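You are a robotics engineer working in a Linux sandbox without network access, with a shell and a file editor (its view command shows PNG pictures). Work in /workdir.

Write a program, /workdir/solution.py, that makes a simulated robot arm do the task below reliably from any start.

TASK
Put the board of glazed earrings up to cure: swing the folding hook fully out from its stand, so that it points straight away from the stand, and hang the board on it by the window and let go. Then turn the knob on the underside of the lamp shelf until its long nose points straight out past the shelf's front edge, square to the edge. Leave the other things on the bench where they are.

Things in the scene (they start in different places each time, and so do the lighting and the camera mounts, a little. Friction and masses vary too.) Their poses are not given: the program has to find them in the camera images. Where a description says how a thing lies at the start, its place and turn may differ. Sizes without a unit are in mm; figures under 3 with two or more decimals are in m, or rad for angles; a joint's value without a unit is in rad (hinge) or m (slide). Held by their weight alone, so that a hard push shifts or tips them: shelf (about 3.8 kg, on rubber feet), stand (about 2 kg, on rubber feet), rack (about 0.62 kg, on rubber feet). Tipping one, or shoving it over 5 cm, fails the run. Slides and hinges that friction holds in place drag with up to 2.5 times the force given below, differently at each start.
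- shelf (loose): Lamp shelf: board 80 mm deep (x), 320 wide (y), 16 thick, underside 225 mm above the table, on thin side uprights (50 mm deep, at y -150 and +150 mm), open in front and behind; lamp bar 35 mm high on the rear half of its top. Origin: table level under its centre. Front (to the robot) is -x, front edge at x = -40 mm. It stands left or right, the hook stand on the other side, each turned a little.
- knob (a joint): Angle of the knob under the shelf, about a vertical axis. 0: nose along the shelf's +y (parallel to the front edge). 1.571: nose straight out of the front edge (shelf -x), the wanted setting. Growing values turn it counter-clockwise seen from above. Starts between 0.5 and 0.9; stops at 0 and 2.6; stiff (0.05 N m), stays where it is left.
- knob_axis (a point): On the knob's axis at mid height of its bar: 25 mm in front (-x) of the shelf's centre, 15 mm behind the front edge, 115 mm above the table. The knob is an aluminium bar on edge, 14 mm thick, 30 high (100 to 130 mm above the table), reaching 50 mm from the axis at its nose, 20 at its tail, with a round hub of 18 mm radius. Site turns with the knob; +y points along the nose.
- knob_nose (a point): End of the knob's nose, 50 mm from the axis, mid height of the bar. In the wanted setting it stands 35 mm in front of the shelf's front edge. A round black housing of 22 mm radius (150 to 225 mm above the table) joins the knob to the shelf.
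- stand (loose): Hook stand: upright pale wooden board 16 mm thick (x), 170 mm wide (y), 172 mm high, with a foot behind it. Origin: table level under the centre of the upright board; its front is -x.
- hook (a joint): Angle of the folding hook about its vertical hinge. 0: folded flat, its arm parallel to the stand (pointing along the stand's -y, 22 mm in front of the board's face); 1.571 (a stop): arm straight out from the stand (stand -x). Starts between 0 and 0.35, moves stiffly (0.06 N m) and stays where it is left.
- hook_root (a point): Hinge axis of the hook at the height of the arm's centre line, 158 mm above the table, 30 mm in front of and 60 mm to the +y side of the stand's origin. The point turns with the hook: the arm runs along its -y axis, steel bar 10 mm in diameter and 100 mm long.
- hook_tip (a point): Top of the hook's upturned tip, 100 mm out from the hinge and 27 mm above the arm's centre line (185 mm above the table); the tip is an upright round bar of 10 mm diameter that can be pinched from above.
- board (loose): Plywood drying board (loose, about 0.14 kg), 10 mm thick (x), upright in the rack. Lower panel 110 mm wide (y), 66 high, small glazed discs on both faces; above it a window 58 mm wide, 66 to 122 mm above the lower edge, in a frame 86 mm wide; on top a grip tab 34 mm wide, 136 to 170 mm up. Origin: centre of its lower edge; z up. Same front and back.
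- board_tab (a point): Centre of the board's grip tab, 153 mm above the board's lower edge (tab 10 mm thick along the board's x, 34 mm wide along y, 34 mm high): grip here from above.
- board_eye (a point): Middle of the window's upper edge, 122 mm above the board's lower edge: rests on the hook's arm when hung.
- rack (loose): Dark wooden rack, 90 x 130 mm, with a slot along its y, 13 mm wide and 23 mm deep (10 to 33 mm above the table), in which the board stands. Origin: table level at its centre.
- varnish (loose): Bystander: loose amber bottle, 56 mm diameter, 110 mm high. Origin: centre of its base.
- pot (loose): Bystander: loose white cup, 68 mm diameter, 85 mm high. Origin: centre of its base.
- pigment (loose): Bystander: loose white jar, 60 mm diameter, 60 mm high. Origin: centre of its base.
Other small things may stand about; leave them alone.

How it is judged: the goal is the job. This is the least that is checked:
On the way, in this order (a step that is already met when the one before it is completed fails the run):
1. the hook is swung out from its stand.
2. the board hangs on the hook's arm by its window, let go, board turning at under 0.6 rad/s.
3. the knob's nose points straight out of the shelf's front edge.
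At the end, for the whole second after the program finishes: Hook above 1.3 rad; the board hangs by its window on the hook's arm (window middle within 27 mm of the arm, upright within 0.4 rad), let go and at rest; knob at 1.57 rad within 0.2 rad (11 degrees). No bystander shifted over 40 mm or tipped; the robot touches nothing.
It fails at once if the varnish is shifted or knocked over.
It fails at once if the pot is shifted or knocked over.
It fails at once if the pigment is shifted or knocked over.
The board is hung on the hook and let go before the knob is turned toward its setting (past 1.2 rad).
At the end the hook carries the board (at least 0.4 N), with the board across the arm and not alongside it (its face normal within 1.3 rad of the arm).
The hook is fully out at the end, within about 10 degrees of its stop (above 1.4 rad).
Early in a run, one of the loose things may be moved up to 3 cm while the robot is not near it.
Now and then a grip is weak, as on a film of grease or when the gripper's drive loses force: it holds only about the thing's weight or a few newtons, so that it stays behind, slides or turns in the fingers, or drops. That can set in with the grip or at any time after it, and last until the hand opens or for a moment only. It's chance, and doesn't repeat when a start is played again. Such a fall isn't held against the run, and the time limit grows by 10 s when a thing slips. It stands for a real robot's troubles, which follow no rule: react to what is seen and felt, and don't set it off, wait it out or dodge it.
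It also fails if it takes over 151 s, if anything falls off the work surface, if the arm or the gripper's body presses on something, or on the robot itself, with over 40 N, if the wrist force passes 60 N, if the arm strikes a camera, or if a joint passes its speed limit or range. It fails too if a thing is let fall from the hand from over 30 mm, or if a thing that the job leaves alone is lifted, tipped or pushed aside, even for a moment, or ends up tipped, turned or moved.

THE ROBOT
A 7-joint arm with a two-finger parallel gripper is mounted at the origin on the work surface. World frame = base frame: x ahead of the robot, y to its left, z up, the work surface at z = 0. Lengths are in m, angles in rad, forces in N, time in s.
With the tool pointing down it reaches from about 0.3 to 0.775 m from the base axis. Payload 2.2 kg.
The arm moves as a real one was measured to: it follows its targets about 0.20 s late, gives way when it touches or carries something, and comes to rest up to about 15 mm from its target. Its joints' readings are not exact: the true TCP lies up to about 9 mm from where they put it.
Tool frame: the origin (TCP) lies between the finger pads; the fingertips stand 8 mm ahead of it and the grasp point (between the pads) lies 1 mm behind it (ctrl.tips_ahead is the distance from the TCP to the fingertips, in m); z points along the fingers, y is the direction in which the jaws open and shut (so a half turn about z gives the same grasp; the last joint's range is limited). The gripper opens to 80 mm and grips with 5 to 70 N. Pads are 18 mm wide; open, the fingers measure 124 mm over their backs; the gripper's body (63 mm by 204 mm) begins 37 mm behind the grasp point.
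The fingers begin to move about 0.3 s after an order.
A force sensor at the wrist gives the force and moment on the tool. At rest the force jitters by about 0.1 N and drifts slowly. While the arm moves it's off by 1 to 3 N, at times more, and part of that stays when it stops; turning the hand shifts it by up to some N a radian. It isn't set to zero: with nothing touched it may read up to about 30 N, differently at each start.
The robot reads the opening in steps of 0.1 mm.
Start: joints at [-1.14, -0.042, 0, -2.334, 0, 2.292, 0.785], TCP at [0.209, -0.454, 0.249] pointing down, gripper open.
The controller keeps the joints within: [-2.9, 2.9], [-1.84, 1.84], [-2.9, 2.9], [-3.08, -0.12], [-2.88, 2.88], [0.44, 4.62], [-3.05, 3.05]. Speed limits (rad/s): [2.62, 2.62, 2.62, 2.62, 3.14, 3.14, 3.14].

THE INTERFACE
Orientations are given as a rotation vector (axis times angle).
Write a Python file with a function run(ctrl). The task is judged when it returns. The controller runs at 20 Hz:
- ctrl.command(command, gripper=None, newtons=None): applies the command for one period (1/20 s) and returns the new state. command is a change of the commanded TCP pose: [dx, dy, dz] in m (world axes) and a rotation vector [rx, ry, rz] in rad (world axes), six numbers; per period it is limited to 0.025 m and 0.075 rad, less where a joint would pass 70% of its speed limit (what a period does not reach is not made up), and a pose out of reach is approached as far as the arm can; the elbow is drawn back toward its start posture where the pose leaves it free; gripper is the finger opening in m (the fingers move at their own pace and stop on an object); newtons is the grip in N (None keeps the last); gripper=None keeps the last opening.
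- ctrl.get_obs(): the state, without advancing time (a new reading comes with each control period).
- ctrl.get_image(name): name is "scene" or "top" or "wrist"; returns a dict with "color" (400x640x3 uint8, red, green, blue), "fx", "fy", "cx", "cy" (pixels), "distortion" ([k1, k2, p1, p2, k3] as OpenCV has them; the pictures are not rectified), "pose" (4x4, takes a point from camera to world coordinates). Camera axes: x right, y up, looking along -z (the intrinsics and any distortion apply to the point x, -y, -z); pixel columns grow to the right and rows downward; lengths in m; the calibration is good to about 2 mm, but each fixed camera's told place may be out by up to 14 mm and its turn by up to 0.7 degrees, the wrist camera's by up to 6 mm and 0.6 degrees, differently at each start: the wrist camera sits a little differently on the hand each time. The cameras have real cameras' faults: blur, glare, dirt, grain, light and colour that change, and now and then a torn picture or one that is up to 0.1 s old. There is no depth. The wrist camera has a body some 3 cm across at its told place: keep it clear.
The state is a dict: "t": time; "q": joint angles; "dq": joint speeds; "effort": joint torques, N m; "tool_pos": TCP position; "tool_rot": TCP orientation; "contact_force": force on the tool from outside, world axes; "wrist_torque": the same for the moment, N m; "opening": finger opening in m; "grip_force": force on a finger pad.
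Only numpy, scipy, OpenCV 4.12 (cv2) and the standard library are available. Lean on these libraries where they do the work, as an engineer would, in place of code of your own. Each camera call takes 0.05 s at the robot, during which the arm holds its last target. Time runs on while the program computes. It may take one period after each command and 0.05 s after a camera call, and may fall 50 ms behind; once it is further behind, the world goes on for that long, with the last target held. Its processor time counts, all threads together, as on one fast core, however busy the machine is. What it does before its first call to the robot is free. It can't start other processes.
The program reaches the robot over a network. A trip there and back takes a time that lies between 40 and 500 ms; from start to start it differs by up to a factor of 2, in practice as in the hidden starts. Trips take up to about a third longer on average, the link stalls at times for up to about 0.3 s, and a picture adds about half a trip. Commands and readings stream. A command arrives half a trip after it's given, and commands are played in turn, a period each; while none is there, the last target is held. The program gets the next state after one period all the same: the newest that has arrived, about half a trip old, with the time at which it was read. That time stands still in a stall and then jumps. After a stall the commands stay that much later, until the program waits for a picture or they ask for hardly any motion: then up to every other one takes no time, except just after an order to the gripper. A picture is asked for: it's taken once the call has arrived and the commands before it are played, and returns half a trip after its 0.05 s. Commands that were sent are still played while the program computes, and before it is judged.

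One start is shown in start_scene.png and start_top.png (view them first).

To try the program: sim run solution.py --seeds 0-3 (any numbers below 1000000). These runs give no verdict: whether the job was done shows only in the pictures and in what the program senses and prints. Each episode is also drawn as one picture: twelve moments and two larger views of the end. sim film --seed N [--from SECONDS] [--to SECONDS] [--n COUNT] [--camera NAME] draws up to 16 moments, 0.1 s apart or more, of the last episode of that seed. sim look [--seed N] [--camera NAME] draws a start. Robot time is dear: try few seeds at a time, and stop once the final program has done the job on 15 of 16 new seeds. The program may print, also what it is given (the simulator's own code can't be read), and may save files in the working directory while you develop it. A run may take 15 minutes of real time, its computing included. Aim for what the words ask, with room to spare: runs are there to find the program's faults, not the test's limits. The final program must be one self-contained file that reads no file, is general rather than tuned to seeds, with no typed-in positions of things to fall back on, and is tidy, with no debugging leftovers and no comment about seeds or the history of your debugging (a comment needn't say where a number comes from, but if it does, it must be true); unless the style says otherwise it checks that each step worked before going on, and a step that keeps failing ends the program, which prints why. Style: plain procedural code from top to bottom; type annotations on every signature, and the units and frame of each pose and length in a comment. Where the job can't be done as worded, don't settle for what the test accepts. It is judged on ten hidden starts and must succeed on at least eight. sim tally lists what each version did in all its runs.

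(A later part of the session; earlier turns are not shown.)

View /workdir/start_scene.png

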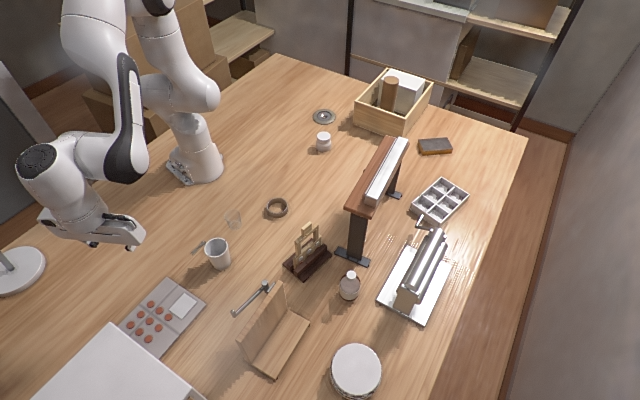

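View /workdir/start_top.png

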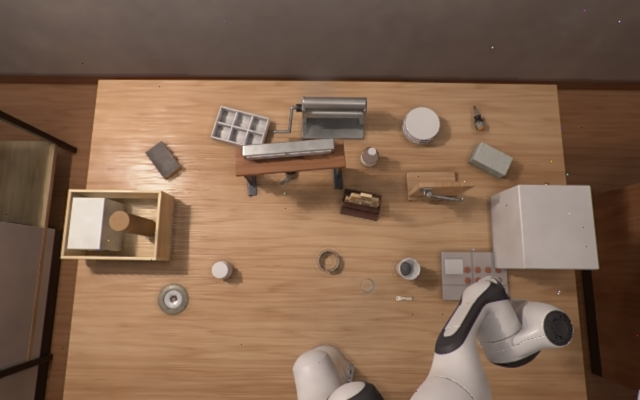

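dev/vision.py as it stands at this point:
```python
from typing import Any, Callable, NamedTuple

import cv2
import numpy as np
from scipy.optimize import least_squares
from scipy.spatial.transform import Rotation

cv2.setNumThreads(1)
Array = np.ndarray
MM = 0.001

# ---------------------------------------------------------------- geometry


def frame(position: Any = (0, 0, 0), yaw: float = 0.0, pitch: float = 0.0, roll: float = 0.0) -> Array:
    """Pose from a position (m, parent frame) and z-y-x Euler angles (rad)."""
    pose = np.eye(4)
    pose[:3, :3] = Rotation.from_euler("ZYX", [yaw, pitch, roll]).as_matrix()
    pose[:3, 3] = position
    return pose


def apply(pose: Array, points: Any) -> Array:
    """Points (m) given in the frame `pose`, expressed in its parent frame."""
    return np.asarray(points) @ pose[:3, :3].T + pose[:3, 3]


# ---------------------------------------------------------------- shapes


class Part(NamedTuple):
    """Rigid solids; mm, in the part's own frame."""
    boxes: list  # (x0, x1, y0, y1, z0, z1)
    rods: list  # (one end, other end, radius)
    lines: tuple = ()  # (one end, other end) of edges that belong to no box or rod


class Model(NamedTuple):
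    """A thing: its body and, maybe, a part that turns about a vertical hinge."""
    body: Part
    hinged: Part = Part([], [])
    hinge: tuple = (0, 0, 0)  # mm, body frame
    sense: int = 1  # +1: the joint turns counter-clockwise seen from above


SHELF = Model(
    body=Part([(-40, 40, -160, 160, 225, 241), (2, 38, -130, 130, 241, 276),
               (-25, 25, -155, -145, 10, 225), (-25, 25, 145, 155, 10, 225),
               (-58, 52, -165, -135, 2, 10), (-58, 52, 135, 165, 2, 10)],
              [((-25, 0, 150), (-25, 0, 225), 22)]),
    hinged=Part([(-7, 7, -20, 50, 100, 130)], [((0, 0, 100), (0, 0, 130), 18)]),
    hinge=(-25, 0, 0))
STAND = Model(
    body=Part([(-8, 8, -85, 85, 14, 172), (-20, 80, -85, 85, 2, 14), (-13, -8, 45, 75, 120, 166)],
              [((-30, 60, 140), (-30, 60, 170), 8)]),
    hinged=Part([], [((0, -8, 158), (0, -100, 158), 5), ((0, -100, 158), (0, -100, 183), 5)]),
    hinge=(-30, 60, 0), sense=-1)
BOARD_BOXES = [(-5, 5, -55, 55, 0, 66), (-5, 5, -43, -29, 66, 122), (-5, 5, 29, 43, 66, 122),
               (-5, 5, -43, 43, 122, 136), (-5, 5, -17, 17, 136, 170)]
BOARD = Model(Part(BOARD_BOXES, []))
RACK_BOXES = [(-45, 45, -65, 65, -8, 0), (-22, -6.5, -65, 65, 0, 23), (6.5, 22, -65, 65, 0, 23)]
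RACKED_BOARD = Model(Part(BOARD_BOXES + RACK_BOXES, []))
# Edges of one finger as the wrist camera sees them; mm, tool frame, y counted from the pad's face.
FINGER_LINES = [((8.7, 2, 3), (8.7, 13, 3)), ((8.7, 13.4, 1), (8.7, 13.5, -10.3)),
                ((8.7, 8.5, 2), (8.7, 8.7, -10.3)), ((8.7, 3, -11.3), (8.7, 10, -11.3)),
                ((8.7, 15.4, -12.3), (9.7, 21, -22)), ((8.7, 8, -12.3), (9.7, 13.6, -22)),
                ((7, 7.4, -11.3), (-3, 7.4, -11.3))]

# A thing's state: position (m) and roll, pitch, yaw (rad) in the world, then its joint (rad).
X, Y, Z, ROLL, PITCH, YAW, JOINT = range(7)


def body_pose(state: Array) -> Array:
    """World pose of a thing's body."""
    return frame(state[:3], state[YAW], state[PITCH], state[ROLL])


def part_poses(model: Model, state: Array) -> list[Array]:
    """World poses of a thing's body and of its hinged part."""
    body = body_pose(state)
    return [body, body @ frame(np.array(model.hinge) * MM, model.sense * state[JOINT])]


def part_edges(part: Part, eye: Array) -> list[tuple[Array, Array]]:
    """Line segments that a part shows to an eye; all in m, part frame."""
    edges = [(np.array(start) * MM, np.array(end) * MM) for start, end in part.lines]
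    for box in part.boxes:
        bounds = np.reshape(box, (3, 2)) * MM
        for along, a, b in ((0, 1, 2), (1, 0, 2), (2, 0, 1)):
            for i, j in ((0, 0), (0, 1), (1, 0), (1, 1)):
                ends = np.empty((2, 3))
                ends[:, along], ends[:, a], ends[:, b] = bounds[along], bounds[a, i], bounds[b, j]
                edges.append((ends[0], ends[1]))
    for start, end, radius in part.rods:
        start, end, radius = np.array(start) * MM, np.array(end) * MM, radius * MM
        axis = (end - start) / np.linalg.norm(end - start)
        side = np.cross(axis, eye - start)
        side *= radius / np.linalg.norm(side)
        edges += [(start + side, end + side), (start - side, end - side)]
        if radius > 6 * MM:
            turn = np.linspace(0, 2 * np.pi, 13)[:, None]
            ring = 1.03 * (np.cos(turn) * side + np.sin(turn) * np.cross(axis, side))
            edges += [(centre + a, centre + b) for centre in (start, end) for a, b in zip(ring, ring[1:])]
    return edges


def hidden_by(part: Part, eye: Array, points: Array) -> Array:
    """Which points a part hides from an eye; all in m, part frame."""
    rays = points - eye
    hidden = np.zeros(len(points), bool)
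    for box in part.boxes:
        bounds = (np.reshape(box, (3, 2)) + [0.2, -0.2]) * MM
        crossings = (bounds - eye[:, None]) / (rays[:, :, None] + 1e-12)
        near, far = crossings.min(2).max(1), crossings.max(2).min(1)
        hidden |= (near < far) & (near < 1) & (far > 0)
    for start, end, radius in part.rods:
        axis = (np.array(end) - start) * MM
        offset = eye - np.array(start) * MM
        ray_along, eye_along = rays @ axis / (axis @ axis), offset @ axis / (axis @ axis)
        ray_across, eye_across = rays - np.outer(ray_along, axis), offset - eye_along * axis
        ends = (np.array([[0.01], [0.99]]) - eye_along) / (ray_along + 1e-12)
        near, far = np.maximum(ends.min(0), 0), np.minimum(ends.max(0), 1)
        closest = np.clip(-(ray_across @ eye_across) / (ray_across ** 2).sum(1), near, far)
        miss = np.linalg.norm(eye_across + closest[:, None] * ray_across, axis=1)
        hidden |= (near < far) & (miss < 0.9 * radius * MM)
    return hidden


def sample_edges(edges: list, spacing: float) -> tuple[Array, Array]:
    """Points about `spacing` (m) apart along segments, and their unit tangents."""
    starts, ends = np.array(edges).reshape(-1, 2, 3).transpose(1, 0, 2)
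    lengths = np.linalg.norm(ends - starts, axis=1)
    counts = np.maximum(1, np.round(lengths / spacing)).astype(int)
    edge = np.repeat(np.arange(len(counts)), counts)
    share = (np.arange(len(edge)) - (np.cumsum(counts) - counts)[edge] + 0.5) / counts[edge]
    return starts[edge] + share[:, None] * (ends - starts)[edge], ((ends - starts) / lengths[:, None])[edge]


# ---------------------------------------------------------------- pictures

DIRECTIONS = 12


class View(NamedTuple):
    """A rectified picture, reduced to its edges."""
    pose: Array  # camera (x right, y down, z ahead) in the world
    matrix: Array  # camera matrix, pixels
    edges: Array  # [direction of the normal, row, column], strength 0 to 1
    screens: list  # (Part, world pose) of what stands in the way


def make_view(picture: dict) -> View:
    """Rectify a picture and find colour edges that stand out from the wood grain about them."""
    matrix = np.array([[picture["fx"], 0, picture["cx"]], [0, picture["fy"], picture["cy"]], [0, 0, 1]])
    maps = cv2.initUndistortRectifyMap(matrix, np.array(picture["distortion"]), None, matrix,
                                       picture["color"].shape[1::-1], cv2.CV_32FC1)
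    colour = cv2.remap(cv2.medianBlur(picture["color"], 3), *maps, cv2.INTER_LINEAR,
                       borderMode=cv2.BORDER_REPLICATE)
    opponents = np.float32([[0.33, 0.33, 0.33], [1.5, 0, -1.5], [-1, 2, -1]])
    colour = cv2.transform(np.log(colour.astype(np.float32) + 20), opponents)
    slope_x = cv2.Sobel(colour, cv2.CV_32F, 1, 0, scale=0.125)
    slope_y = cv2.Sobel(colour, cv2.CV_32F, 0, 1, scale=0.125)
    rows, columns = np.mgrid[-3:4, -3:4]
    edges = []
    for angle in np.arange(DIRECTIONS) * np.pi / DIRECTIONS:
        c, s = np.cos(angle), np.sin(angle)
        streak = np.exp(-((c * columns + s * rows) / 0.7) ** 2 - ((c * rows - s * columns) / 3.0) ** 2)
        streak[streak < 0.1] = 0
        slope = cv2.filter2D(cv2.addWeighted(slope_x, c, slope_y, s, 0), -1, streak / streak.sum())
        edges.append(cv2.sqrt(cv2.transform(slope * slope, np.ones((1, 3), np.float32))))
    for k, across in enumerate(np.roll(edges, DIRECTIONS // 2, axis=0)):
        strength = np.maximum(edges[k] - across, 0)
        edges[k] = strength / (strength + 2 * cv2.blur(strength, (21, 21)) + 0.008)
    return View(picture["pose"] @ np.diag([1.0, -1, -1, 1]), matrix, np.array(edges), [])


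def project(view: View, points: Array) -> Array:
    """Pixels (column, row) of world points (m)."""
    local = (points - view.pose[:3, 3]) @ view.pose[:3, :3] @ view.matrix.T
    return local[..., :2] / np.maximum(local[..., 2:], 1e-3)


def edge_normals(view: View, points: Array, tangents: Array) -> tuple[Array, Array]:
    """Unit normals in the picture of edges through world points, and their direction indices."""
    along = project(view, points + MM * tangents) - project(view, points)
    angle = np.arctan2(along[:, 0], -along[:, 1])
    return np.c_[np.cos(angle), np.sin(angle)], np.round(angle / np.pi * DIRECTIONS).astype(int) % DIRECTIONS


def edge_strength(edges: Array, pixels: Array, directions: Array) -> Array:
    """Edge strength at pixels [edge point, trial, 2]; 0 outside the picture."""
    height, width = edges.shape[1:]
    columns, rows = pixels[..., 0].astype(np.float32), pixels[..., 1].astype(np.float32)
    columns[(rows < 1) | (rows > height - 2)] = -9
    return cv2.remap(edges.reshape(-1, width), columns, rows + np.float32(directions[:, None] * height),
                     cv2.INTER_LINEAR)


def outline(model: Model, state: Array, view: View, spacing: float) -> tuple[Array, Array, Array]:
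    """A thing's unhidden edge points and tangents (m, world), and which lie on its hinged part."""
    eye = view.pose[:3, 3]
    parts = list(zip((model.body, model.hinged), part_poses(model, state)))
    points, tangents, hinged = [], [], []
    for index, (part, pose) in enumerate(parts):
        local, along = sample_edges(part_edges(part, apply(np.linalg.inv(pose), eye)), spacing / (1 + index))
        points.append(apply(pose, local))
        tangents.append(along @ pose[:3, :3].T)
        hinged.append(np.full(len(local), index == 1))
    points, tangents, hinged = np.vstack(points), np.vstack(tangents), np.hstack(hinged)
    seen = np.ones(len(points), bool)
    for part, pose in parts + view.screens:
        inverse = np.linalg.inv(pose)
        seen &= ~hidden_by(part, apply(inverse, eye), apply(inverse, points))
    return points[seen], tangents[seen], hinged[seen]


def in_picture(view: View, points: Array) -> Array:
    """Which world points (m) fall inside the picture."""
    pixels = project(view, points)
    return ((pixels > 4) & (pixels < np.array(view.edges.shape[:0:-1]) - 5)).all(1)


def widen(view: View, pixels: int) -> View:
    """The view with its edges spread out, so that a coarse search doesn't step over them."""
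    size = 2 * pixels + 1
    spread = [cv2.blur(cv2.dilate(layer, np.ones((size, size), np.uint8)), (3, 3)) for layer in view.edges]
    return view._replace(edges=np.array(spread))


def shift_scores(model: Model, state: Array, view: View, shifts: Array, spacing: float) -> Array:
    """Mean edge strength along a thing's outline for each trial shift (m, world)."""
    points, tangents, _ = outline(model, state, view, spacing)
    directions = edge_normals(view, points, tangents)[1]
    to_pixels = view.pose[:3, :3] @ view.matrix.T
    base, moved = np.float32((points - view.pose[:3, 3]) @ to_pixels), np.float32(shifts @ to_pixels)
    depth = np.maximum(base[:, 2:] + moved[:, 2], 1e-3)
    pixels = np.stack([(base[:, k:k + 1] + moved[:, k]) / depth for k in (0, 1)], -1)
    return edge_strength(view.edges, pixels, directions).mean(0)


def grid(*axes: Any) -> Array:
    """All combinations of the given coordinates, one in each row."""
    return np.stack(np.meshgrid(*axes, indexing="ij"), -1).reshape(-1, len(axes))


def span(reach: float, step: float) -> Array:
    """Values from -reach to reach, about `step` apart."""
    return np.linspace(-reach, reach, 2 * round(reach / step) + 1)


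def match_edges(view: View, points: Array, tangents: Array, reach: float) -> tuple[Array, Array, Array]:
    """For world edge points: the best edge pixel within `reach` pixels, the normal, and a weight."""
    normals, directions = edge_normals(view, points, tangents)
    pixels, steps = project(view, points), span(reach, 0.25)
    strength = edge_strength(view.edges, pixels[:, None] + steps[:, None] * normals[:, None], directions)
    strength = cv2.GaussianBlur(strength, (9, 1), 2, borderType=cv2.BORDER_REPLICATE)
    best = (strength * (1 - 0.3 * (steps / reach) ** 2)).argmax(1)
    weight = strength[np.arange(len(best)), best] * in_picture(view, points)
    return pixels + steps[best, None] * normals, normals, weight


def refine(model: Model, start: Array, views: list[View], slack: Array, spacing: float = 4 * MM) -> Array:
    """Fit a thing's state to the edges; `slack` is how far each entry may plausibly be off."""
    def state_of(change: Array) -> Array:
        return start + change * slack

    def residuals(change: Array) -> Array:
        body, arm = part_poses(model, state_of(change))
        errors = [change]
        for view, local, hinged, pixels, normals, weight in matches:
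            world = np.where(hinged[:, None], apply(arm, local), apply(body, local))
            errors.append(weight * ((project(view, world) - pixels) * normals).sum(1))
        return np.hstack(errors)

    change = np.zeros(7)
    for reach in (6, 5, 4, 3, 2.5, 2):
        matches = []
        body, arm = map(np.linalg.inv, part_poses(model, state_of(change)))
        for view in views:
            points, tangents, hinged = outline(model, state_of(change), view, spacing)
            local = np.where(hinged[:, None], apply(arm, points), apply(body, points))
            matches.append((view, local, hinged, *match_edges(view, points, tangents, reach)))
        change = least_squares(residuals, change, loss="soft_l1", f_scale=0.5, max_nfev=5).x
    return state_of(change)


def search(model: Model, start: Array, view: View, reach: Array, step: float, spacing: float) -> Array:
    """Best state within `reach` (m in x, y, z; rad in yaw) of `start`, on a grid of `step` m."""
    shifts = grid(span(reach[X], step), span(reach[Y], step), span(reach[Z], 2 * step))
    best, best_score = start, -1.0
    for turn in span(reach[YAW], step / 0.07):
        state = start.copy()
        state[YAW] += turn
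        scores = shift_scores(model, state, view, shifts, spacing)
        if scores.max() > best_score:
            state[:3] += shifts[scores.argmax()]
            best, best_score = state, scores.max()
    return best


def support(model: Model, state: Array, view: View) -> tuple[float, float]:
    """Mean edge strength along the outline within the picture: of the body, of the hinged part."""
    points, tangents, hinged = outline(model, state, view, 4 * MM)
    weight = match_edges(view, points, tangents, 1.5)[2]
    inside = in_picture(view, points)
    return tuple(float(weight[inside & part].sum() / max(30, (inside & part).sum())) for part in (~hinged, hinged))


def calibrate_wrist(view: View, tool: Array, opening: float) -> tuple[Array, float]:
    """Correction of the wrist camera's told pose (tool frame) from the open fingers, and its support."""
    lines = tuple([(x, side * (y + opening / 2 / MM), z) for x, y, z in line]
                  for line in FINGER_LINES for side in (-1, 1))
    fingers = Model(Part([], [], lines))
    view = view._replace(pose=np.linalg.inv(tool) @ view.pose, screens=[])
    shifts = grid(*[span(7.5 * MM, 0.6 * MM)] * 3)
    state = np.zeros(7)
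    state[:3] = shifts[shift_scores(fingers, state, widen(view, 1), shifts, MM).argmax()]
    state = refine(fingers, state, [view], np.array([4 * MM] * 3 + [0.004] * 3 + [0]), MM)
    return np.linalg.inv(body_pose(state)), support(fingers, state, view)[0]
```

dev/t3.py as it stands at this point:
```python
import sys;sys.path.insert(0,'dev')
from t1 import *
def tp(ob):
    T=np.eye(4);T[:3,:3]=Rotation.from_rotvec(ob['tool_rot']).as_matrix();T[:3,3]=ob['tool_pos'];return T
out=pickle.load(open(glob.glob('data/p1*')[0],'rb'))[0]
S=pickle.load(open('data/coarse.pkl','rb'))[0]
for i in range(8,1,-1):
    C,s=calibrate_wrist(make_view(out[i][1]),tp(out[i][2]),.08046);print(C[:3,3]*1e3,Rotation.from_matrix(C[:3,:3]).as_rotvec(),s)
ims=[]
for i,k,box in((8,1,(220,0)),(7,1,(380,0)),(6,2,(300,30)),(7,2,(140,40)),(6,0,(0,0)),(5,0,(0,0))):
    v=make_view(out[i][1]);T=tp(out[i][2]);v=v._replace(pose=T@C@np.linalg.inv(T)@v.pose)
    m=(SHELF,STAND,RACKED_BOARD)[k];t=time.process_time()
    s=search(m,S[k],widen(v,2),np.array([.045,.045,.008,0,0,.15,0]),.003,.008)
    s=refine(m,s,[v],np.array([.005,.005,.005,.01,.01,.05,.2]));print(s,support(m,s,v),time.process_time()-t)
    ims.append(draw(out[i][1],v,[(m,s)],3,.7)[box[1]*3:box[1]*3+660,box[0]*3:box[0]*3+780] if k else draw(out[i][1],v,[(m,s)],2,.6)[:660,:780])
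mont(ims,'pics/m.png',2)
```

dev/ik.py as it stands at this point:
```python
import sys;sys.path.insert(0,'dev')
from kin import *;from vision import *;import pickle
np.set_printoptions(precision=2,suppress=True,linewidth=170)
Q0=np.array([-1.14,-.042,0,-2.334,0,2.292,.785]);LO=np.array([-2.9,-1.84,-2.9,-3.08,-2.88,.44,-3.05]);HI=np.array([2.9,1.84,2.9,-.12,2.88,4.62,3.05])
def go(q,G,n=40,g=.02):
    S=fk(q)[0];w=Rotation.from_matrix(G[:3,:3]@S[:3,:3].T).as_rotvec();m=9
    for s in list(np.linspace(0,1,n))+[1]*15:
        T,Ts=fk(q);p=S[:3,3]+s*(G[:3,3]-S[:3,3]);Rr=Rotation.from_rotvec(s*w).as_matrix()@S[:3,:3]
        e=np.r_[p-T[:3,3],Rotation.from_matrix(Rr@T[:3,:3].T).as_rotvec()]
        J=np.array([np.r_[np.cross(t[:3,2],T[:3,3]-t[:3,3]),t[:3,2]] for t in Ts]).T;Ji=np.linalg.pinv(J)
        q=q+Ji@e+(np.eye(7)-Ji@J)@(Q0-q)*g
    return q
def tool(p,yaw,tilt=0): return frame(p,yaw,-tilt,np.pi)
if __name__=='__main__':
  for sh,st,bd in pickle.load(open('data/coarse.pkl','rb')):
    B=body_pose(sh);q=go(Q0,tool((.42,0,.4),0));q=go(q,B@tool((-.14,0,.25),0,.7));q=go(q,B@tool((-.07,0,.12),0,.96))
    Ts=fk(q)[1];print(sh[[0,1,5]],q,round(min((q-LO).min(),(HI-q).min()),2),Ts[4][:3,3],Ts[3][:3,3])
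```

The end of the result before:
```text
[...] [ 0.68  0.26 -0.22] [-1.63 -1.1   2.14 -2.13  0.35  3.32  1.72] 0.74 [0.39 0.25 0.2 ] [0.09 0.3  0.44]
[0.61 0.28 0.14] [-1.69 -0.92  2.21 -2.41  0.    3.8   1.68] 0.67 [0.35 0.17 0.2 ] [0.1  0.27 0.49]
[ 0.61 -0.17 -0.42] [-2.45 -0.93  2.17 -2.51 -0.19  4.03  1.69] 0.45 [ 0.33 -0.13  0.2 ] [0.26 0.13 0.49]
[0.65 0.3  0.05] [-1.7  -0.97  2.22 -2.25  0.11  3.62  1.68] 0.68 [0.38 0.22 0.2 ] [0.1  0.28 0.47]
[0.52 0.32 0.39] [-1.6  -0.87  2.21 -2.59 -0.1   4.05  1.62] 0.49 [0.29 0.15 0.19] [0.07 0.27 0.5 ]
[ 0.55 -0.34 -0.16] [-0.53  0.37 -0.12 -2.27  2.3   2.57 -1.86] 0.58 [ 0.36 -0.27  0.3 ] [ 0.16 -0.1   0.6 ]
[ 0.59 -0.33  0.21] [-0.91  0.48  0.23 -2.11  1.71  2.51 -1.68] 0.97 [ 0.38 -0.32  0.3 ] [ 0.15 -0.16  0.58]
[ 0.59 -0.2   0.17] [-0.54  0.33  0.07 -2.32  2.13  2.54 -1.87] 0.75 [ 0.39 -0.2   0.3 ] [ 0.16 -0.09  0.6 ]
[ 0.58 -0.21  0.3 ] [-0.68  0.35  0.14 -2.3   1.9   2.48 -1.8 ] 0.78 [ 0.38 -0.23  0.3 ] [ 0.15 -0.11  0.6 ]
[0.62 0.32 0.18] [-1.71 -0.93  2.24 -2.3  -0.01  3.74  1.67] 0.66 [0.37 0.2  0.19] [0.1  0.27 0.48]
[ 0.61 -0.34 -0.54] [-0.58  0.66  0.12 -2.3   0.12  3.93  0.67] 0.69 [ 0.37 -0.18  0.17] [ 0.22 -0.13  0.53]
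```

```bash
cd /workdir; cat > dev/ik2.py <<'E'
import sys;sys.path.insert(0,'dev')
from ik import *;import glob
np.set_printoptions(precision=3)
out,log=pickle.load(open(glob.glob('data/p1*')[0],'rb'))
def sim(log,g,W=np.ones(7),lam=0,w=1):
    q=Q0.copy();Q=[]
    for p,r,o in log:
        for it in range(2):
            T,Ts=fk(q,.2112)
            e=np.r_[p-T[:3,3],(Rotation.from_rotvec(r)*Rotation.from_matrix(T[:3,:3]).inv()).as_rotvec()]
            J=np.array([np.r_[np.cross(t[:3,2],T[:3,3]-t[:3,3]),t[:3,2]] for t in Ts]).T;Ji=np.linalg.pinv(J)
            q=q+Ji@e+(np.eye(7)-Ji@J)@(W*(Q0-q))*g*(it==0)
        Q.append(q)
    return np.array(Q)
idx=[39+60*k for k in range(7)];M=np.array([log[i][2]['q'] for i in idx]);print(M)
for name,W in(('all',np.ones(7)),('q3',np.eye(7)[2]),('no1,7',np.array([0,1,1,1,1,1,0]))):
  for g in(0,.001,.003,.01,.03,.1):
    Q=sim(log,g,W)[idx];print(name,g,np.abs(Q-M).max(1))
for i in range(270,345,4):print(log[i][2]['q'],log[i][2]['dq'])
E
python3 dev/ik2.py
```

```text
[[-1.14  -0.191  0.    -2.108 -0.     1.926  0.785]
 [-0.633 -0.313  0.174 -2.22   0.036  1.909  0.318]
 [-0.222 -0.421  0.191 -2.313  0.078  1.896  0.699]
 [ 0.2   -0.315  0.215 -2.217  0.078  1.896  1.154]
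 [ 0.374 -0.757  0.252 -2.79  -0.143  2.435  1.462]
 [ 0.224 -1.057 -0.23  -2.966 -0.326  2.394  1.043]
 [-0.048 -0.905 -0.591 -2.815 -0.318  2.425  0.438]]
all 0 [0.02  0.116 0.357 0.681 0.739 0.774 0.614]
all 0.001 [0.02  0.116 0.353 0.669 0.718 0.743 0.583]
all 0.003 [0.02  0.114 0.344 0.648 0.683 0.697 0.541]
all 0.01 [0.02  0.109 0.321 0.605 0.611 0.623 0.502]
all 0.03 [0.02  0.102 0.292 0.57  0.541 0.597 0.539]
all 0.1 [0.02  0.099 0.277 0.561 0.499 0.614 0.583]
q3 0 [0.02  0.116 0.357 0.681 0.739 0.774 0.614]
q3 0.001 [0.02  0.112 0.343 0.651 0.703 0.732 0.575]
q3 0.003 [0.02  0.102 0.316 0.592 0.632 0.651 0.5  ]
q3 0.01 [0.02  0.071 0.23  0.408 0.407 0.41  0.303]
q3 0.03 [0.02  0.021 0.06  0.092 0.049 0.096 0.153]
q3 0.1 [0.02  0.126 0.146 0.177 0.198 0.079 0.467]
no1,7 0 [0.02  0.116 0.357 0.681 0.739 0.774 0.614]
no1,7 0.001 [0.02  0.11  0.337 0.634 0.673 0.689 0.529]
no1,7 0.003 [0.02  0.099 0.298 0.547 0.554 0.548 0.401]
no1,7 0.01 [0.02  0.062 0.185 0.317 0.268 0.273 0.235]
no1,7 0.03 [0.02  0.022 0.022 0.018 0.025 0.167 0.347]
no1,7 0.1 [0.02  0.144 0.183 0.202 0.113 0.293 0.547]
[ 0.368 -0.753  0.252 -2.787 -0.128  2.435  1.447] [ 0.015 -0.045 -0.    -0.035 -0.037  0.012  0.04 ]
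[ 0.371 -0.757  0.252 -2.79  -0.135  2.435  1.454] [ 0.01   0.    -0.001 -0.005 -0.035  0.002  0.034]
[ 0.373 -0.757  0.252 -2.79  -0.142  2.435  1.461] [ 0.015 -0.001 -0.006 -0.    -0.034  0.     0.03 ]
[ 0.387 -0.757  0.239 -2.791 -0.159  2.435  1.474] [ 0.    -0.001  0.001 -0.002 -0.001 -0.001  0.   ]
[ 0.387 -0.757  0.239 -2.791 -0.159  2.435  1.474] [-0.002 -0.     0.001  0.001  0.    -0.002  0.001]
[ 0.388 -0.757  0.235 -2.792 -0.162  2.435  1.474] [ 0.014 -0.002 -0.056 -0.014 -0.034 -0.003  0.001]
[ 0.391 -0.763  0.214 -2.8   -0.173  2.435  1.474] [ 0.005 -0.077 -0.158 -0.076 -0.073  0.    -0.003]
[ 0.391 -0.789  0.174 -2.822 -0.188  2.435  1.46 ] [ 0.    -0.177 -0.249 -0.138 -0.066 -0.001 -0.167]
[ 0.391 -0.83   0.118 -2.853 -0.202  2.435  1.417] [-0.009 -0.237 -0.317 -0.165 -0.081  0.001 -0.26 ]
[ 0.377 -0.881  0.053 -2.887 -0.22   2.435  1.355] [-0.126 -0.262 -0.33  -0.166 -0.1   -0.019 -0.347]
[ 0.347 -0.933 -0.014 -2.917 -0.243  2.426  1.283] [-0.169 -0.252 -0.337 -0.133 -0.119 -0.061 -0.372]
[ 0.311 -0.98  -0.081 -2.939 -0.268  2.414  1.209] [-0.179 -0.211 -0.328 -0.093 -0.126 -0.055 -0.361]
[ 0.276 -1.016 -0.142 -2.953 -0.291  2.404  1.142] [-0.164 -0.149 -0.281 -0.056 -0.113 -0.041 -0.311]
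[ 0.247 -1.039 -0.191 -2.961 -0.311  2.398  1.087] [-0.12  -0.087 -0.204 -0.025 -0.081 -0.022 -0.228]
[ 0.229 -1.052 -0.221 -2.964 -0.323  2.395  1.053] [-0.056 -0.04  -0.095 -0.008 -0.039 -0.008 -0.11 ]
[ 0.224 -1.056 -0.23  -2.966 -0.326  2.394  1.044] [ 0.    -0.009 -0.    -0.006 -0.001 -0.002 -0.006]
[ 0.224 -1.057 -0.23  -2.966 -0.326  2.394  1.043] [ 0.    -0.     0.    -0.002 -0.     0.001 -0.001]
[ 0.224 -1.057 -0.23  -2.966 -0.326  2.394  1.043] [-0.     0.001  0.001 -0.002  0.003  0.    -0.   ]
[ 0.224 -1.057 -0.23  -2.966 -0.326  2.394  1.043] [ 0.003 -0.002  0.001  0.002 -0.002 -0.001  0.001]
```

```bash
cd /workdir; python3 - <<'E'
s=open('dev/ik2.py').read()
s=s[:s.index('for name,W')]+'''
from scipy.optimize import least_squares
r=least_squares(lambda w:(sim(log,1,w)[idx]-M).ravel(),np.array([0,.01,.03,.01,.01,.01,0]),x_scale=.01,max_nfev=12,diff_step=None)
print(r.x,np.abs(r.fun).reshape(7,7).max(1))
for W in ([0,0,1,0,0,0,0],[0,0,1,0,1,0,0],[0,1,1,1,0,0,0],[0,1,1,1,1,1,0]):
  for g in (.025,.035,.05): print(W,g,np.abs(sim(log,g,np.array(W))[idx]-M).max(1))
'''
open('dev/ik2.py','w').write(s)
E
python3 dev/ik2.py
```

```text
[[-1.14  -0.191  0.    -2.108 -0.     1.926  0.785]
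 [-0.633 -0.313  0.174 -2.22   0.036  1.909  0.318]
 [-0.222 -0.421  0.191 -2.313  0.078  1.896  0.699]
 [ 0.2   -0.315  0.215 -2.217  0.078  1.896  1.154]
 [ 0.374 -0.757  0.252 -2.79  -0.143  2.435  1.462]
 [ 0.224 -1.057 -0.23  -2.966 -0.326  2.394  1.043]
 [-0.048 -0.905 -0.591 -2.815 -0.318  2.425  0.438]]
[-0.005  0.031  0.003  0.593  0.064  0.014  0.007] [0.02  0.021 0.023 0.018 0.026 0.031 0.013]
[0, 0, 1, 0, 0, 0, 0] 0.025 [0.02  0.025 0.094 0.149 0.108 0.137 0.155]
[0, 0, 1, 0, 0, 0, 0] 0.035 [0.02  0.021 0.031 0.046 0.027 0.076 0.163]
[0, 0, 1, 0, 0, 0, 0] 0.05 [0.02  0.051 0.037 0.05  0.087 0.051 0.228]
[0, 0, 1, 0, 1, 0, 0] 0.025 [0.02  0.023 0.064 0.103 0.081 0.193 0.268]
[0, 0, 1, 0, 1, 0, 0] 0.035 [0.02  0.026 0.023 0.018 0.029 0.198 0.324]
[0, 0, 1, 0, 1, 0, 0] 0.05 [0.02  0.062 0.067 0.08  0.028 0.227 0.386]
[0, 1, 1, 1, 0, 0, 0] 0.025 [0.02  0.023 0.065 0.106 0.033 0.085 0.201]
[0, 1, 1, 1, 0, 0, 0] 0.035 [0.02  0.025 0.023 0.018 0.068 0.054 0.262]
[0, 1, 1, 1, 0, 0, 0] 0.05 [0.02  0.061 0.066 0.078 0.152 0.053 0.374]
[0, 1, 1, 1, 1, 1, 0] 0.025 [0.02  0.021 0.028 0.055 0.029 0.161 0.309]
[0, 1, 1, 1, 1, 1, 0] 0.035 [0.02  0.036 0.036 0.033 0.041 0.177 0.381]
[0, 1, 1, 1, 1, 1, 0] 0.05 [0.02  0.074 0.098 0.109 0.082 0.216 0.454]
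```

```bash
cd /workdir; cat > dev/ik3.py <<'E'
import sys;sys.path.insert(0,'dev')
from ik import *
def bd(P,b):
    b=np.reshape(b,(3,2));return np.linalg.norm(np.maximum(0,np.maximum(b[:,0]-P,P-b[:,1])),axis=1)
def obst(P):
    h=np.hypot(np.maximum(0,np.hypot(P[:,0]+25,P[:,1])-22),np.maximum(0,150-P[:,2]))+1e3*(P[:,2]>230)
    return np.min([bd(P,b) for b in SHELF.body.boxes]+[h],0)
body=grid(span(31.5,6),span(102,6),np.linspace(-104,-38,12))
for th in(45,50,55,60,65):
  for ga in(0,.3,.45,.6):
    out=[]
    for a in(.5,.9):
      e=a+ga;k=np.array([-50*np.sin(e)+7*np.cos(e),50*np.cos(e)+7*np.sin(e)])
      T=frame((-25,0,0),-ga)@tool((k[0]+9-8,k[1]+7-40,114),0,np.radians(th))
      out+=[obst(apply(T,body)).min(),obst(apply(T,[[80,-12,-84]])).min()-21,obst(apply(T,[[0,0,z] for z in(-125,-160,-200)])).min()-48]
    print(th,ga,np.round(out))
def run(q,Gs,W,g=.035):
    mx=0;mm=9;zmin=9
    for G,n in Gs:
      S=fk(q)[0];w=Rotation.from_matrix(G[:3,:3]@S[:3,:3].T).as_rotvec()
      for s in list(np.linspace(0,1,n))+[1]*15:
        s=3*s*s-2*s**3
        T,Ts=fk(q);p=S[:3,3]+s*(G[:3,3]-S[:3,3]);Rr=Rotation.from_rotvec(s*w).as_matrix()@S[:3,:3]
        e=np.r_[p-T[:3,3],Rotation.from_matrix(Rr@T[:3,:3].T).as_rotvec()]
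        J=np.array([np.r_[np.cross(t[:3,2],T[:3,3]-t[:3,3]),t[:3,2]] for t in Ts]).T;Ji=np.linalg.pinv(J)
        d=Ji@e+(np.eye(7)-Ji@J)@(W*(Q0-q))*g;q=q+d;mx=max(mx,abs(d).max()*20);mm=min(mm,(q-LO).min(),(HI-q).min())
    return q,mx,mm
for sh,st,_ in pickle.load(open('data/coarse.pkl','rb'))[::2]:
  B=body_pose(sh)@frame((-.025,0,0),-.3);p=apply(B,(-.11,0,.15));az=np.arctan2(p[1],p[0]);print(sh[[0,1,5]],round(sh[5]-.3-az,2))
  for W in(np.array([0,0,1,0,0,0,0]),np.array([0,1,1,1,1,1,0])):
    q0=run(Q0,[(tool((.42,0,.4),0),60)],W)[0]
    a=run(q0,[(B@tool((-.16,0,.3),0,.6),50),(B@tool((-.11,0,.15),0,1.05),50),(B@tool((-.03,0,.115),0,1.05),40)],W)
    b=run(q0,[(tool(p+[-.05,0,.15],az,.6),50),(tool(p,az,1.05),50),(B@tool((-.11,0,.15),0,1.05),30),(B@tool((-.03,0,.115),0,1.05),40)],W)
    print('   ',*[f'{q} v{mx:.1f} m{mm:.2f} z{fk(q)[1][4][2,3]:.2f} |' for q,mx,mm in(a,b)])
E
python3 dev/ik3.py
```

```text
45 0 [  0. -16.  36.  16.  -3.  52.]
45 0.3 [ 13. -10.  49.  26.   3.  62.]
45 0.45 [18. -7. 51. 29.  6. 65.]
45 0.6 [16. -5. 48. 27.  9. 65.]
50 0 [ 4. -6. 43. 21.  6. 60.]
50 0.3 [17. -1. 56. 30. 13. 69.]
50 0.45 [22.  2. 59. 33. 16. 73.]
50 0.6 [22.  4. 56. 35. 19. 73.]
55 0 [ 8.  4. 50. 25. 16. 66.]
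55 0.3 [21.  9. 63. 34. 23. 76.]
55 0.45 [27. 11. 67. 37. 26. 79.]
55 0.6 [22. 12. 64. 39. 29. 80.]
60 0 [12. 13. 56. 29. 25. 72.]
60 0.3 [25. 18. 68. 38. 33. 82.]
60 0.45 [27. 20. 74. 41. 36. 85.]
60 0.6 [22. 20. 72. 40. 37. 88.]
65 0 [16. 22. 61. 33. 35. 77.]
65 0.3 [29. 28. 73. 42. 42. 87.]
65 0.45 [27. 28. 79. 44. 45. 90.]
65 0.6 [22. 28. 80. 40. 45. 93.]
[0.5  0.34 0.66] -0.29
    [-1.19 -1.71  1.78 -2.5  -0.36  4.15  2.7 ] v1.8 m0.13 z0.25 | [ 0.8   0.67 -0.03 -2.48  0.41  4.2   0.81] v1.0 m0.14 z0.14 |
    [-1.35 -1.21  2.04 -2.54 -0.08  4.05  2.02] v1.7 m0.14 z0.19 | [ 1.02  0.69 -0.25 -2.5   0.37  4.15  0.97] v0.9 m0.14 z0.14 |
[ 0.57  0.23 -0.24] -1.11
    [ 0.59  0.45  0.06 -2.2  -1.64  2.18  3.34] v1.1 m-0.29 z0.28 | [ 0.84  0.89 -0.   -1.82  1.64  4.17  0.28] v1.9 m0.32 z0.15 |
    [ 0.86  0.46 -0.23 -2.19 -1.57  2.29  3.35] v1.2 m-0.30 z0.28 | [ 0.88  0.89 -0.04 -1.82  1.67  4.14  0.28] v1.9 m0.32 z0.15 |
[0.59 0.25 0.14] -0.69
    [ 0.35  0.43  0.2  -2.24 -2.14  2.36  3.41] v1.5 m-0.36 z0.29 | [ 0.79  0.77 -0.02 -2.15  1.06  4.06  0.57] v1.2 m0.30 z0.15 |
    [ 0.52  0.42  0.03 -2.23 -2.13  2.41  3.44] v1.4 m-0.39 z0.29 | [ 1.27  0.85 -0.51 -2.22  1.04  3.8   0.87] v1.2 m0.30 z0.14 |
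[ 0.63  0.16 -0.36] -1.09
    [ 0.49  0.52  0.02 -2.08 -1.62  2.21  3.29] v1.3 m-0.24 z0.28 | [ 0.64  0.97  0.06 -1.63  1.65  4.19  0.15] v3.3 m0.24 z0.16 |
    [ 0.78  0.54 -0.31 -2.08 -1.52  2.34  3.29] v1.3 m-0.24 z0.28 | [ 0.66  0.97  0.03 -1.63  1.66  4.18  0.15] v4.5 m0.34 z0.16 |
[0.66 0.29 0.17] -0.65
    [ 0.48  0.57  0.04 -1.98 -2.08  2.48  3.32] v1.1 m-0.27 z0.28 | [ 0.5   0.57  0.03 -1.98 -2.08  2.48  3.32] v6.1 m-0.67 z0.28 |
    [ 0.61  0.57 -0.1  -1.97 -2.06  2.53  3.35] v1.1 m-0.30 z0.28 | [ 0.56  0.57 -0.04 -1.98 -2.07  2.51  3.34] v7.0 m-0.35 z0.28 |
[ 0.49 -0.34  0.02] 0.43
    [ 1.05 -1.81 -1.73 -2.52  0.51  4.07 -1.41] v1.5 m0.03 z0.26 | [-0.87  0.68 -0.01 -2.47 -0.6   4.2   0.79] v0.9 m0.12 z0.14 |
    [ 1.21 -1.24 -2.   -2.58  0.06  3.92 -0.57] v1.3 m0.15 z0.20 | [-1.23  0.71  0.36 -2.51 -0.54  4.09  0.53] v0.9 m0.12 z0.15 |
[0.55 0.29 0.05] -0.89
    [ 0.55  0.42  0.15 -2.25 -1.9   2.26  3.38] v1.2 m-0.33 z0.28 | [ 0.94  0.82 -0.01 -2.02  1.36  4.09  0.44] v1.6 m0.30 z0.15 |
    [ 0.79  0.42 -0.09 -2.24 -1.86  2.34  3.4 ] v1.0 m-0.35 z0.29 | [ 1.18  0.84 -0.27 -2.03  1.46  3.94  0.49] v1.6 m0.30 z0.15 |
[ 0.63 -0.11  0.2 ] 0.12
    [ 1.73 -1.82 -1.73 -2.36  0.32  4.31 -1.12] v8.5 m0.02 z0.24 | [-0.24  0.69 -0.02 -2.42 -0.17  4.16  0.81] v0.8 m0.20 z0.14 |
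    [-0.27  0.69  0.01 -2.42 -0.16  4.16  0.78] v3.6 m0.20 z0.14 | [-0.35  0.69  0.1  -2.42 -0.15  4.15  0.72] v0.8 m0.20 z0.14 |
[ 0.56 -0.24  0.33] 0.57
    [-0.44  0.35 -0.11 -2.34  2.32  2.41 -1.95] v1.6 m0.34 z0.29 | [-0.74  0.71 -0.01 -2.33 -0.83  4.13  0.87] v1.0 m0.19 z0.14 |
    [ 1.34 -1.28 -1.95 -2.51  0.14  3.72 -0.74] v1.5 m0.33 z0.22 | [-1.21  0.77  0.46 -2.4  -0.75  3.94  0.54] v1.0 m0.19 z0.15 |
[ 0.68  0.26 -0.22] -1.05
    [ 0.58  0.66 -0.01 -1.85 -1.59  2.26  3.17] v1.4 m-0.12 z0.27 | [ 0.8   1.16 -0.09 -1.18  1.86  4.11 -0.17] v9.1 m0.48 z0.18 |
    [ 0.93  0.7  -0.42 -1.85 -1.4   2.45  3.15] v1.4 m-0.11 z0.27 | [ 0.63  1.17  0.19 -1.2   1.62  4.24 -0.13] v3.6 m0.37 z0.17 |
[ 0.61 -0.17 -0.42] -0.53
    [-0.33  0.38  0.15 -2.3  -2.35  2.43  3.5 ] v1.9 m-0.45 z0.29 | [ 0.07  0.72 -0.04 -2.3   0.79  4.09  0.71] v1.0 m0.22 z0.14 |
    [-2.39 -0.65  2.22 -2.2  -2.43  2.79  4.03] v5.6 m-0.98 z0.30 | [ 0.47  0.78 -0.47 -2.36  0.71  3.93  1.03] v0.9 m0.22 z0.15 |
[0.52 0.32 0.39] -0.56
    [-1.12 -1.68  1.72 -2.46 -0.65  3.87  3.05] v1.0 m0.00 z0.27 | [ 0.91  0.7  -0.03 -2.37  0.82  4.13  0.74] v1.0 m0.18 z0.14 |
    [-1.21 -1.27  1.95 -2.53 -0.12  3.73  2.29] v1.1 m0.26 z0.21 | [ 1.34  0.76 -0.46 -2.42  0.74  3.95  1.04] v1.0 m0.18 z0.15 |
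[ 0.59 -0.33  0.21] 0.53
    [-0.57  0.47 -0.05 -2.14  2.31  2.5  -1.89] v1.2 m0.46 z0.29 | [-0.76  0.78 -0.06 -2.13 -0.84  4.05  1.02] v3.1 m0.38 z0.15 |
    [-0.56  0.47 -0.06 -2.15  2.31  2.5  -1.89] v1.4 m0.45 z0.29 | [-1.23  0.83  0.45 -2.2  -0.75  3.85  0.63] v2.6 m0.38 z0.14 |
[ 0.58 -0.21  0.3 ] 0.45
    [-0.25  0.36 -0.2  -2.34  2.47  2.44 -1.97] v4.3 m0.31 z0.29 | [-0.62  0.7  -0.01 -2.38 -0.65  4.14  0.84] v0.8 m0.19 z0.14 |
    [ 1.49 -1.25 -1.99 -2.5   0.1   3.85 -0.6 ] v1.5 m0.27 z0.21 | [-1.    0.74  0.38 -2.42 -0.58  4.02  0.56] v0.8 m0.19 z0.15 |
[ 0.61 -0.34 -0.54] -0.4
    [-0.51  0.51  0.06 -2.07 -2.47  2.58  3.51] v1.5 m-0.46 z0.29 | [-0.25  0.78 -0.05 -2.14  0.64  3.99  0.66] v26.6 m0.41 z0.14 |
    [-0.59  0.51  0.13 -2.08 -2.47  2.56  3.47] v1.5 m-0.43 z0.29 | [ 0.08  0.83 -0.42 -2.19  0.52  3.88  0.99] v5.8 m0.42 z0.14 |
```

```bash
cd /workdir; python3 - <<'E'
s=open('dev/ik3.py').read()
a=s.index('for th in');b=s.index('def run');c=s.index('for sh,st')
s=s[:a]+'''
def push(a,ga,th,gap=0,ov=10,z=116,side=1):
    e=a+ga
    if side<0: e=np.pi-e
    n=np.array([-np.sin(e),np.cos(e)]);k=50*n+7*np.array([np.cos(e),np.sin(e)])
    f=k+ov*(np.array([1,0]) if e<np.pi/2 else -n)
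    return frame((-25,0,0),-ga)@tool((f[0]-8.4,side*(f[1]+gap-40),z),0,th)@frame(yaw=np.pi)
if __name__=='__main__':
 for th in(35,40,45,50):
  for ga in(.4,.5,.6,.7,.8):
    out=[]
    for T in [push(a,ga,np.radians(th),g) for a,g in((.5,10),(.8,0),(1.1,0),(1.57,0))]+[push(1.8,ga,np.radians(th),8,7,side=-1)]:
      out+=[obst(apply(T,body)).min(),obst(apply(T,[[0,0,z] for z in(-125,-160,-200)])).min()-48]
    print(th,ga,np.round(out),apply(T,[80,-12,-84])[2].round())
'''+s[b:c]+'''
if __name__=='__main__':
 TH=.75;GA=.5
 def m(T): T=T.copy();T[:3,3]*=1e-3;return T
 for sh,st,_ in pickle.load(open('data/coarse.pkl','rb')):
  B=body_pose(sh);F=frame(yaw=np.pi);start=B@m(push(.5,GA,TH,10));end=B@m(push(1.57,GA,TH))
  az=np.arctan2(start[1,3],start[0,3]);d=sh[5]-GA-az;print(sh[[0,1,5]],round(d,2),end='')
  look=B@frame((-.025,0,0),-GA)@tool((-.11,0,.16),0,TH+.1)@F
  for W in(np.array([0,0,1,0,0,0,0]),np.array([0,1,1,1,1,1,0])):
    q0=run(Q0,[(tool((.42,0,.4),0),60),(B@tool((-.2,0,.36),0,.5),40)],W)[0]
    Z=frame(yaw=az);r=np.hypot(*start[:2,3])
    pre=[(Z@tool((r-.12,0,.33),1.57,0),30),(Z@tool((r-.12,0,.3),0,.1)@F,30)]
    if d>-.45: pre+=[(Z@tool((r-.1,0,.2),0,1.0)@F,40)]
    q1,v1,m1=run(q0,pre,W);q2,v2,m2=run(q1,[(look,50)],W);q3,v3,m3=run(q2,[(start,40),(end,60),(look,30)],W);q4=run(q2,[(start,40)],W)[0]
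    print('   ',f'{q4.round(1)} v{v1:.1f} {v2:.1f} {v3:.1f} m{m1:.2f} {m2:.2f} {m3:.2f} z{fk(q4)[1][4][2,3]:.2f} |',end='')
  print()
'''
open('dev/ik4.py','w').write(s)
E
python3 dev/ik4.py
```

```text
35 0.4 [ 7. 31. 17. 45. 22. 53. 22. 59. 12. 39.] 139.0
35 0.5 [ 6. 31. 16. 48. 23. 55. 21. 60.  6. 33.] 139.0
35 0.6 [ 6. 30. 10. 49. 18. 57. 19. 60.  4. 27.] 139.0
35 0.7 [ 6. 28.  6. 48. 11. 57. 18. 60.  0. 20.] 139.0
35 0.8 [ 6. 25.  6. 46.  6. 54. 11. 60.  0. 12.] 139.0
40 0.4 [12. 40. 21. 54. 26. 61. 26. 67. 16. 48.] 129.0
40 0.5 [10. 39. 23. 57. 27. 63. 25. 68. 11. 41.] 129.0
40 0.6 [ 9. 38. 17. 56. 25. 65. 24. 68.  8. 35.] 129.0
40 0.7 [ 9. 35. 12. 55. 19. 64. 22. 68.  4. 27.] 129.0
40 0.8 [ 9. 32.  9. 52. 13. 61. 19. 67.  0. 19.] 129.0
45 0.4 [16. 49. 25. 62. 30. 69. 31. 75. 20. 56.] 119.0
45 0.5 [18. 48. 27. 65. 31. 71. 29. 75. 17. 50.] 119.0
45 0.6 [14. 46. 25. 64. 32. 73. 28. 75. 13. 43.] 119.0
45 0.7 [13. 43. 19. 62. 26. 71. 26. 75.  8. 35.] 119.0
45 0.8 [ 9. 39. 14. 59. 20. 67. 24. 75.  4. 27.] 119.0
50 0.4 [20. 57. 29. 69. 35. 77. 35. 82. 25. 63.] 109.0
50 0.5 [22. 56. 32. 72. 35. 78. 34. 82. 21. 58.] 109.0
50 0.6 [19. 54. 33. 72. 36. 80. 32. 82. 17. 50.] 109.0
50 0.7 [14. 50. 27. 69. 34. 78. 30. 82. 13. 42.] 109.0
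50 0.8 [ 9. 46. 21. 66. 27. 74. 28. 81.  8. 34.] 109.0
[0.5  0.34 0.66] -0.47    [ 0.5  0.3  0.1 -2.3 -2.1  2.8  0.1] v1.5 3.6 0.2 m0.28 0.32 0.52 z0.31 |    [ 0.4  0.3  0.2 -2.3 -2.1  2.7  0. ] v1.5 3.7 0.2 m0.27 0.32 0.52 z0.31 |
[ 0.54 -0.28 -0.26] -0.29    [-0.3  0.5  0.  -2.5  0.6  3.8 -2.5] v1.8 0.4 0.3 m0.11 0.14 0.32 z0.21 |    [-0.   0.5 -0.3 -2.5  0.4  3.7 -2.3] v1.6 0.4 0.4 m0.11 0.14 0.31 z0.21 |
[ 0.57  0.23 -0.24] -1.2    [ 0.6  0.4 -0.  -2.1 -1.2  2.3 -0.1] v2.8 1.9 0.2 m0.51 0.55 0.78 z0.31 |    [ 0.9  0.5 -0.3 -2.1 -1.1  2.4 -0.1] v2.9 1.9 0.2 m0.51 0.55 0.77 z0.31 |
[ 0.59 -0.28 -0.36] -0.45    [-0.1  0.6 -0.  -2.2  1.1  3.7 -2.8] v2.1 0.6 0.3 m0.25 0.27 0.28 z0.22 |    [ 0.3  0.6 -0.5 -2.3  0.7  3.5 -2.2] v1.9 0.6 0.5 m0.25 0.27 0.51 z0.21 |
[0.59 0.25 0.14] -0.82    [ 0.5  0.4  0.  -2.2 -1.5  2.6 -0.1] v2.0 2.1 0.2 m0.42 0.53 0.74 z0.31 |    [ 0.7  0.4 -0.2 -2.2 -1.5  2.6 -0.1] v2.1 2.1 0.2 m0.42 0.53 0.74 z0.31 |
[ 0.65 -0.24 -0.18] -0.34    [-0.   0.6 -0.1 -2.1  0.9  3.6 -2.7] v2.9 0.5 0.2 m0.38 0.40 0.31 z0.21 |    [ 0.2  0.6 -0.4 -2.2  0.5  3.5 -2.2] v3.6 0.5 0.4 m0.38 0.40 0.59 z0.21 |
[ 0.63  0.16 -0.36] -1.19    [ 0.5  0.5 -0.  -2.  -1.1  2.3 -0.1] v3.0 1.8 0.2 m0.61 0.67 0.90 z0.31 |    [ 0.8  0.5 -0.3 -2.  -1.   2.4 -0.2] v3.0 1.8 0.2 m0.61 0.67 0.88 z0.30 |
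[ 0.52 -0.22  0.19] 0.13    [-0.6  0.4  0.  -2.7 -0.2  3.8 -2.4] v1.7 0.2 0.3 m-0.02 0.02 0.14 z0.21 |    [-0.6  0.4  0.1 -2.7 -0.2  3.8 -2.4] v1.7 0.2 0.3 m-0.02 0.02 0.13 z0.21 |
[0.66 0.29 0.17] -0.8    [ 0.6  0.6 -0.  -1.9 -1.4  2.6 -0.3] v2.2 1.8 0.2 m0.63 0.69 0.96 z0.30 |    [ 0.8  0.6 -0.3 -1.9 -1.2  2.7 -0.3] v2.2 1.8 0.2 m0.63 0.69 0.96 z0.30 |
[ 0.62 -0.24 -0.43] -0.6    [-0.3  0.4 -0.  -2.1 -1.8  2.7 -0.1] v1.7 2.3 0.2 m0.43 0.55 0.72 z0.31 |    [-0.3  0.4 -0.1 -2.1 -1.7  2.8 -0.1] v1.7 2.3 0.2 m0.43 0.55 0.72 z0.31 |
[ 0.49 -0.34  0.02] 0.15    [-0.8  0.4  0.  -2.6 -0.3  3.8 -2.3] v1.6 0.2 0.3 m0.07 0.10 0.23 z0.21 |    [-0.9  0.4  0.1 -2.6 -0.2  3.8 -2.4] v1.6 0.2 0.3 m0.07 0.10 0.22 z0.21 |
[ 0.66  0.26 -0.19] -1.13    [ 0.6  0.6 -0.  -1.8 -1.1  2.4 -0.3] v3.0 1.7 0.2 m0.69 0.69 1.06 z0.30 |    [ 0.9  0.7 -0.4 -1.8 -0.9  2.5 -0.4] v3.0 1.7 0.2 m0.69 0.69 1.04 z0.29 |
[0.55 0.29 0.05] -1.01    [ 0.7  0.4  0.  -2.2 -1.4  2.5 -0.1] v2.4 2.0 0.2 m0.45 0.53 0.74 z0.31 |    [ 0.9  0.4 -0.2 -2.2 -1.3  2.5 -0.1] v2.5 2.0 0.2 m0.45 0.53 0.74 z0.31 |
[0.59 0.25 0.22] -0.73    [ 0.5  0.4  0.  -2.2 -1.6  2.6 -0.1] v1.8 2.2 0.2 m0.38 0.49 0.68 z0.31 |    [ 0.6  0.4 -0.1 -2.2 -1.6  2.7 -0.1] v1.9 2.2 0.2 m0.38 0.49 0.68 z0.31 |
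[ 0.63 -0.11  0.2 ] -0.12    [-0.1  0.5  0.  -2.5  0.3  3.7 -2.4] v1.6 0.2 0.2 m0.19 0.22 0.34 z0.21 |    [-0.   0.5 -0.1 -2.5  0.2  3.7 -2.3] v1.6 0.1 0.2 m0.19 0.22 0.34 z0.21 |
[ 0.54 -0.33 -0.59] -0.59    [-0.5  0.4  0.  -2.2 -1.9  2.7 -0. ] v1.6 2.6 0.2 m0.32 0.42 0.60 z0.31 |    [-0.5  0.4  0.  -2.2 -1.9  2.7 -0. ] v1.7 2.6 0.2 m0.32 0.42 0.60 z0.31 |
[ 0.56 -0.24  0.33] 0.28    [-0.7  0.5  0.  -2.5 -0.6  3.7 -2.2] v1.5 0.4 0.3 m0.13 0.16 0.35 z0.21 |    [-0.9  0.5  0.3 -2.5 -0.4  3.7 -2.5] v1.6 0.4 0.3 m0.13 0.16 0.32 z0.21 |
[ 0.57  0.31 -0.17] -1.25    [ 0.7  0.5 -0.  -2.  -1.1  2.3 -0.1] v3.0 1.8 0.2 m0.64 0.69 0.93 z0.31 |    [ 1.   0.6 -0.3 -2.  -0.9  2.4 -0.2] v3.1 1.8 0.2 m0.64 0.69 0.91 z0.30 |
[ 0.68  0.26 -0.22] -1.16    [ 0.6  0.7 -0.  -1.7 -1.1  2.3 -0.3] v3.1 1.7 0.2 m0.70 0.70 1.12 z0.30 |    [ 0.9  0.7 -0.4 -1.8 -0.8  2.5 -0.4] v3.1 1.6 0.2 m0.70 0.70 1.09 z0.29 |
[0.61 0.28 0.14] -0.85    [ 0.6  0.5 -0.  -2.1 -1.5  2.6 -0.2] v2.2 2.0 0.2 m0.49 0.61 0.82 z0.30 |    [ 0.8  0.5 -0.2 -2.1 -1.4  2.7 -0.2] v2.2 2.0 0.2 m0.49 0.62 0.82 z0.30 |
[ 0.61 -0.17 -0.42] -0.68    [-0.2  0.4  0.  -2.2 -1.7  2.7 -0.1] v1.8 2.3 0.2 m0.35 0.46 0.64 z0.31 |    [-0.2  0.4 -0.1 -2.2 -1.7  2.7 -0.1] v1.9 2.3 0.2 m0.35 0.46 0.64 z0.31 |
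[0.65 0.3  0.05] -0.94    [ 0.6  0.6 -0.  -1.9 -1.3  2.5 -0.3] v2.5 1.8 0.2 m0.66 0.69 0.99 z0.30 |    [ 0.9  0.6 -0.4 -1.9 -1.1  2.6 -0.3] v2.6 1.8 0.2 m0.66 0.69 0.98 z0.30 |
[0.52 0.32 0.39] -0.71    [ 0.6  0.3  0.1 -2.3 -1.7  2.6 -0. ] v1.7 2.4 0.2 m0.30 0.39 0.58 z0.31 |    [ 0.6  0.3 -0.  -2.3 -1.7  2.7 -0. ] v1.8 2.4 0.2 m0.29 0.39 0.58 z0.31 |
[ 0.55 -0.34 -0.16] -0.1    [-0.5  0.5  0.  -2.4  0.2  3.7 -2.4] v1.7 0.1 0.2 m0.22 0.25 0.36 z0.21 |    [-0.4  0.5 -0.1 -2.4  0.1  3.7 -2.3] v1.6 0.1 0.2 m0.22 0.25 0.36 z0.21 |
[ 0.59 -0.33  0.21] 0.25    [-0.8  0.6  0.  -2.3 -0.6  3.6 -2.2] v1.6 0.4 0.4 m0.31 0.33 0.52 z0.21 |    [-1.   0.6  0.3 -2.3 -0.3  3.6 -2.5] v1.8 0.4 0.3 m0.31 0.33 0.47 z0.21 |
[ 0.59 -0.2   0.17] 0.03    [-0.4  0.5  0.  -2.5 -0.   3.7 -2.4] v1.6 0.1 0.3 m0.15 0.18 0.29 z0.21 |    [-0.4  0.5  0.  -2.5 -0.   3.7 -2.4] v1.6 0.1 0.3 m0.15 0.18 0.29 z0.21 |
[ 0.58 -0.21  0.3 ] 0.18    [-0.5  0.5  0.  -2.5 -0.3  3.7 -2.3] v1.6 0.3 0.3 m0.15 0.17 0.32 z0.21 |    [-0.7  0.5  0.2 -2.5 -0.2  3.7 -2.4] v1.6 0.2 0.3 m0.15 0.17 0.31 z0.21 |
[0.62 0.32 0.18] -0.85    [ 0.6  0.5 -0.  -2.  -1.4  2.6 -0.2] v2.3 1.9 0.2 m0.59 0.69 0.93 z0.30 |    [ 0.9  0.6 -0.3 -2.  -1.3  2.7 -0.3] v2.3 1.9 0.2 m0.59 0.70 0.92 z0.30 |
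[ 0.61 -0.34 -0.54] -0.57    [-0.5  0.5 -0.  -2.  -1.7  2.8 -0.2] v1.7 2.2 0.2 m0.52 0.64 0.81 z0.30 |    [-0.4  0.5 -0.1 -2.  -1.7  2.8 -0.2] v1.7 2.2 0.2 m0.52 0.64 0.81 z0.30 |
```

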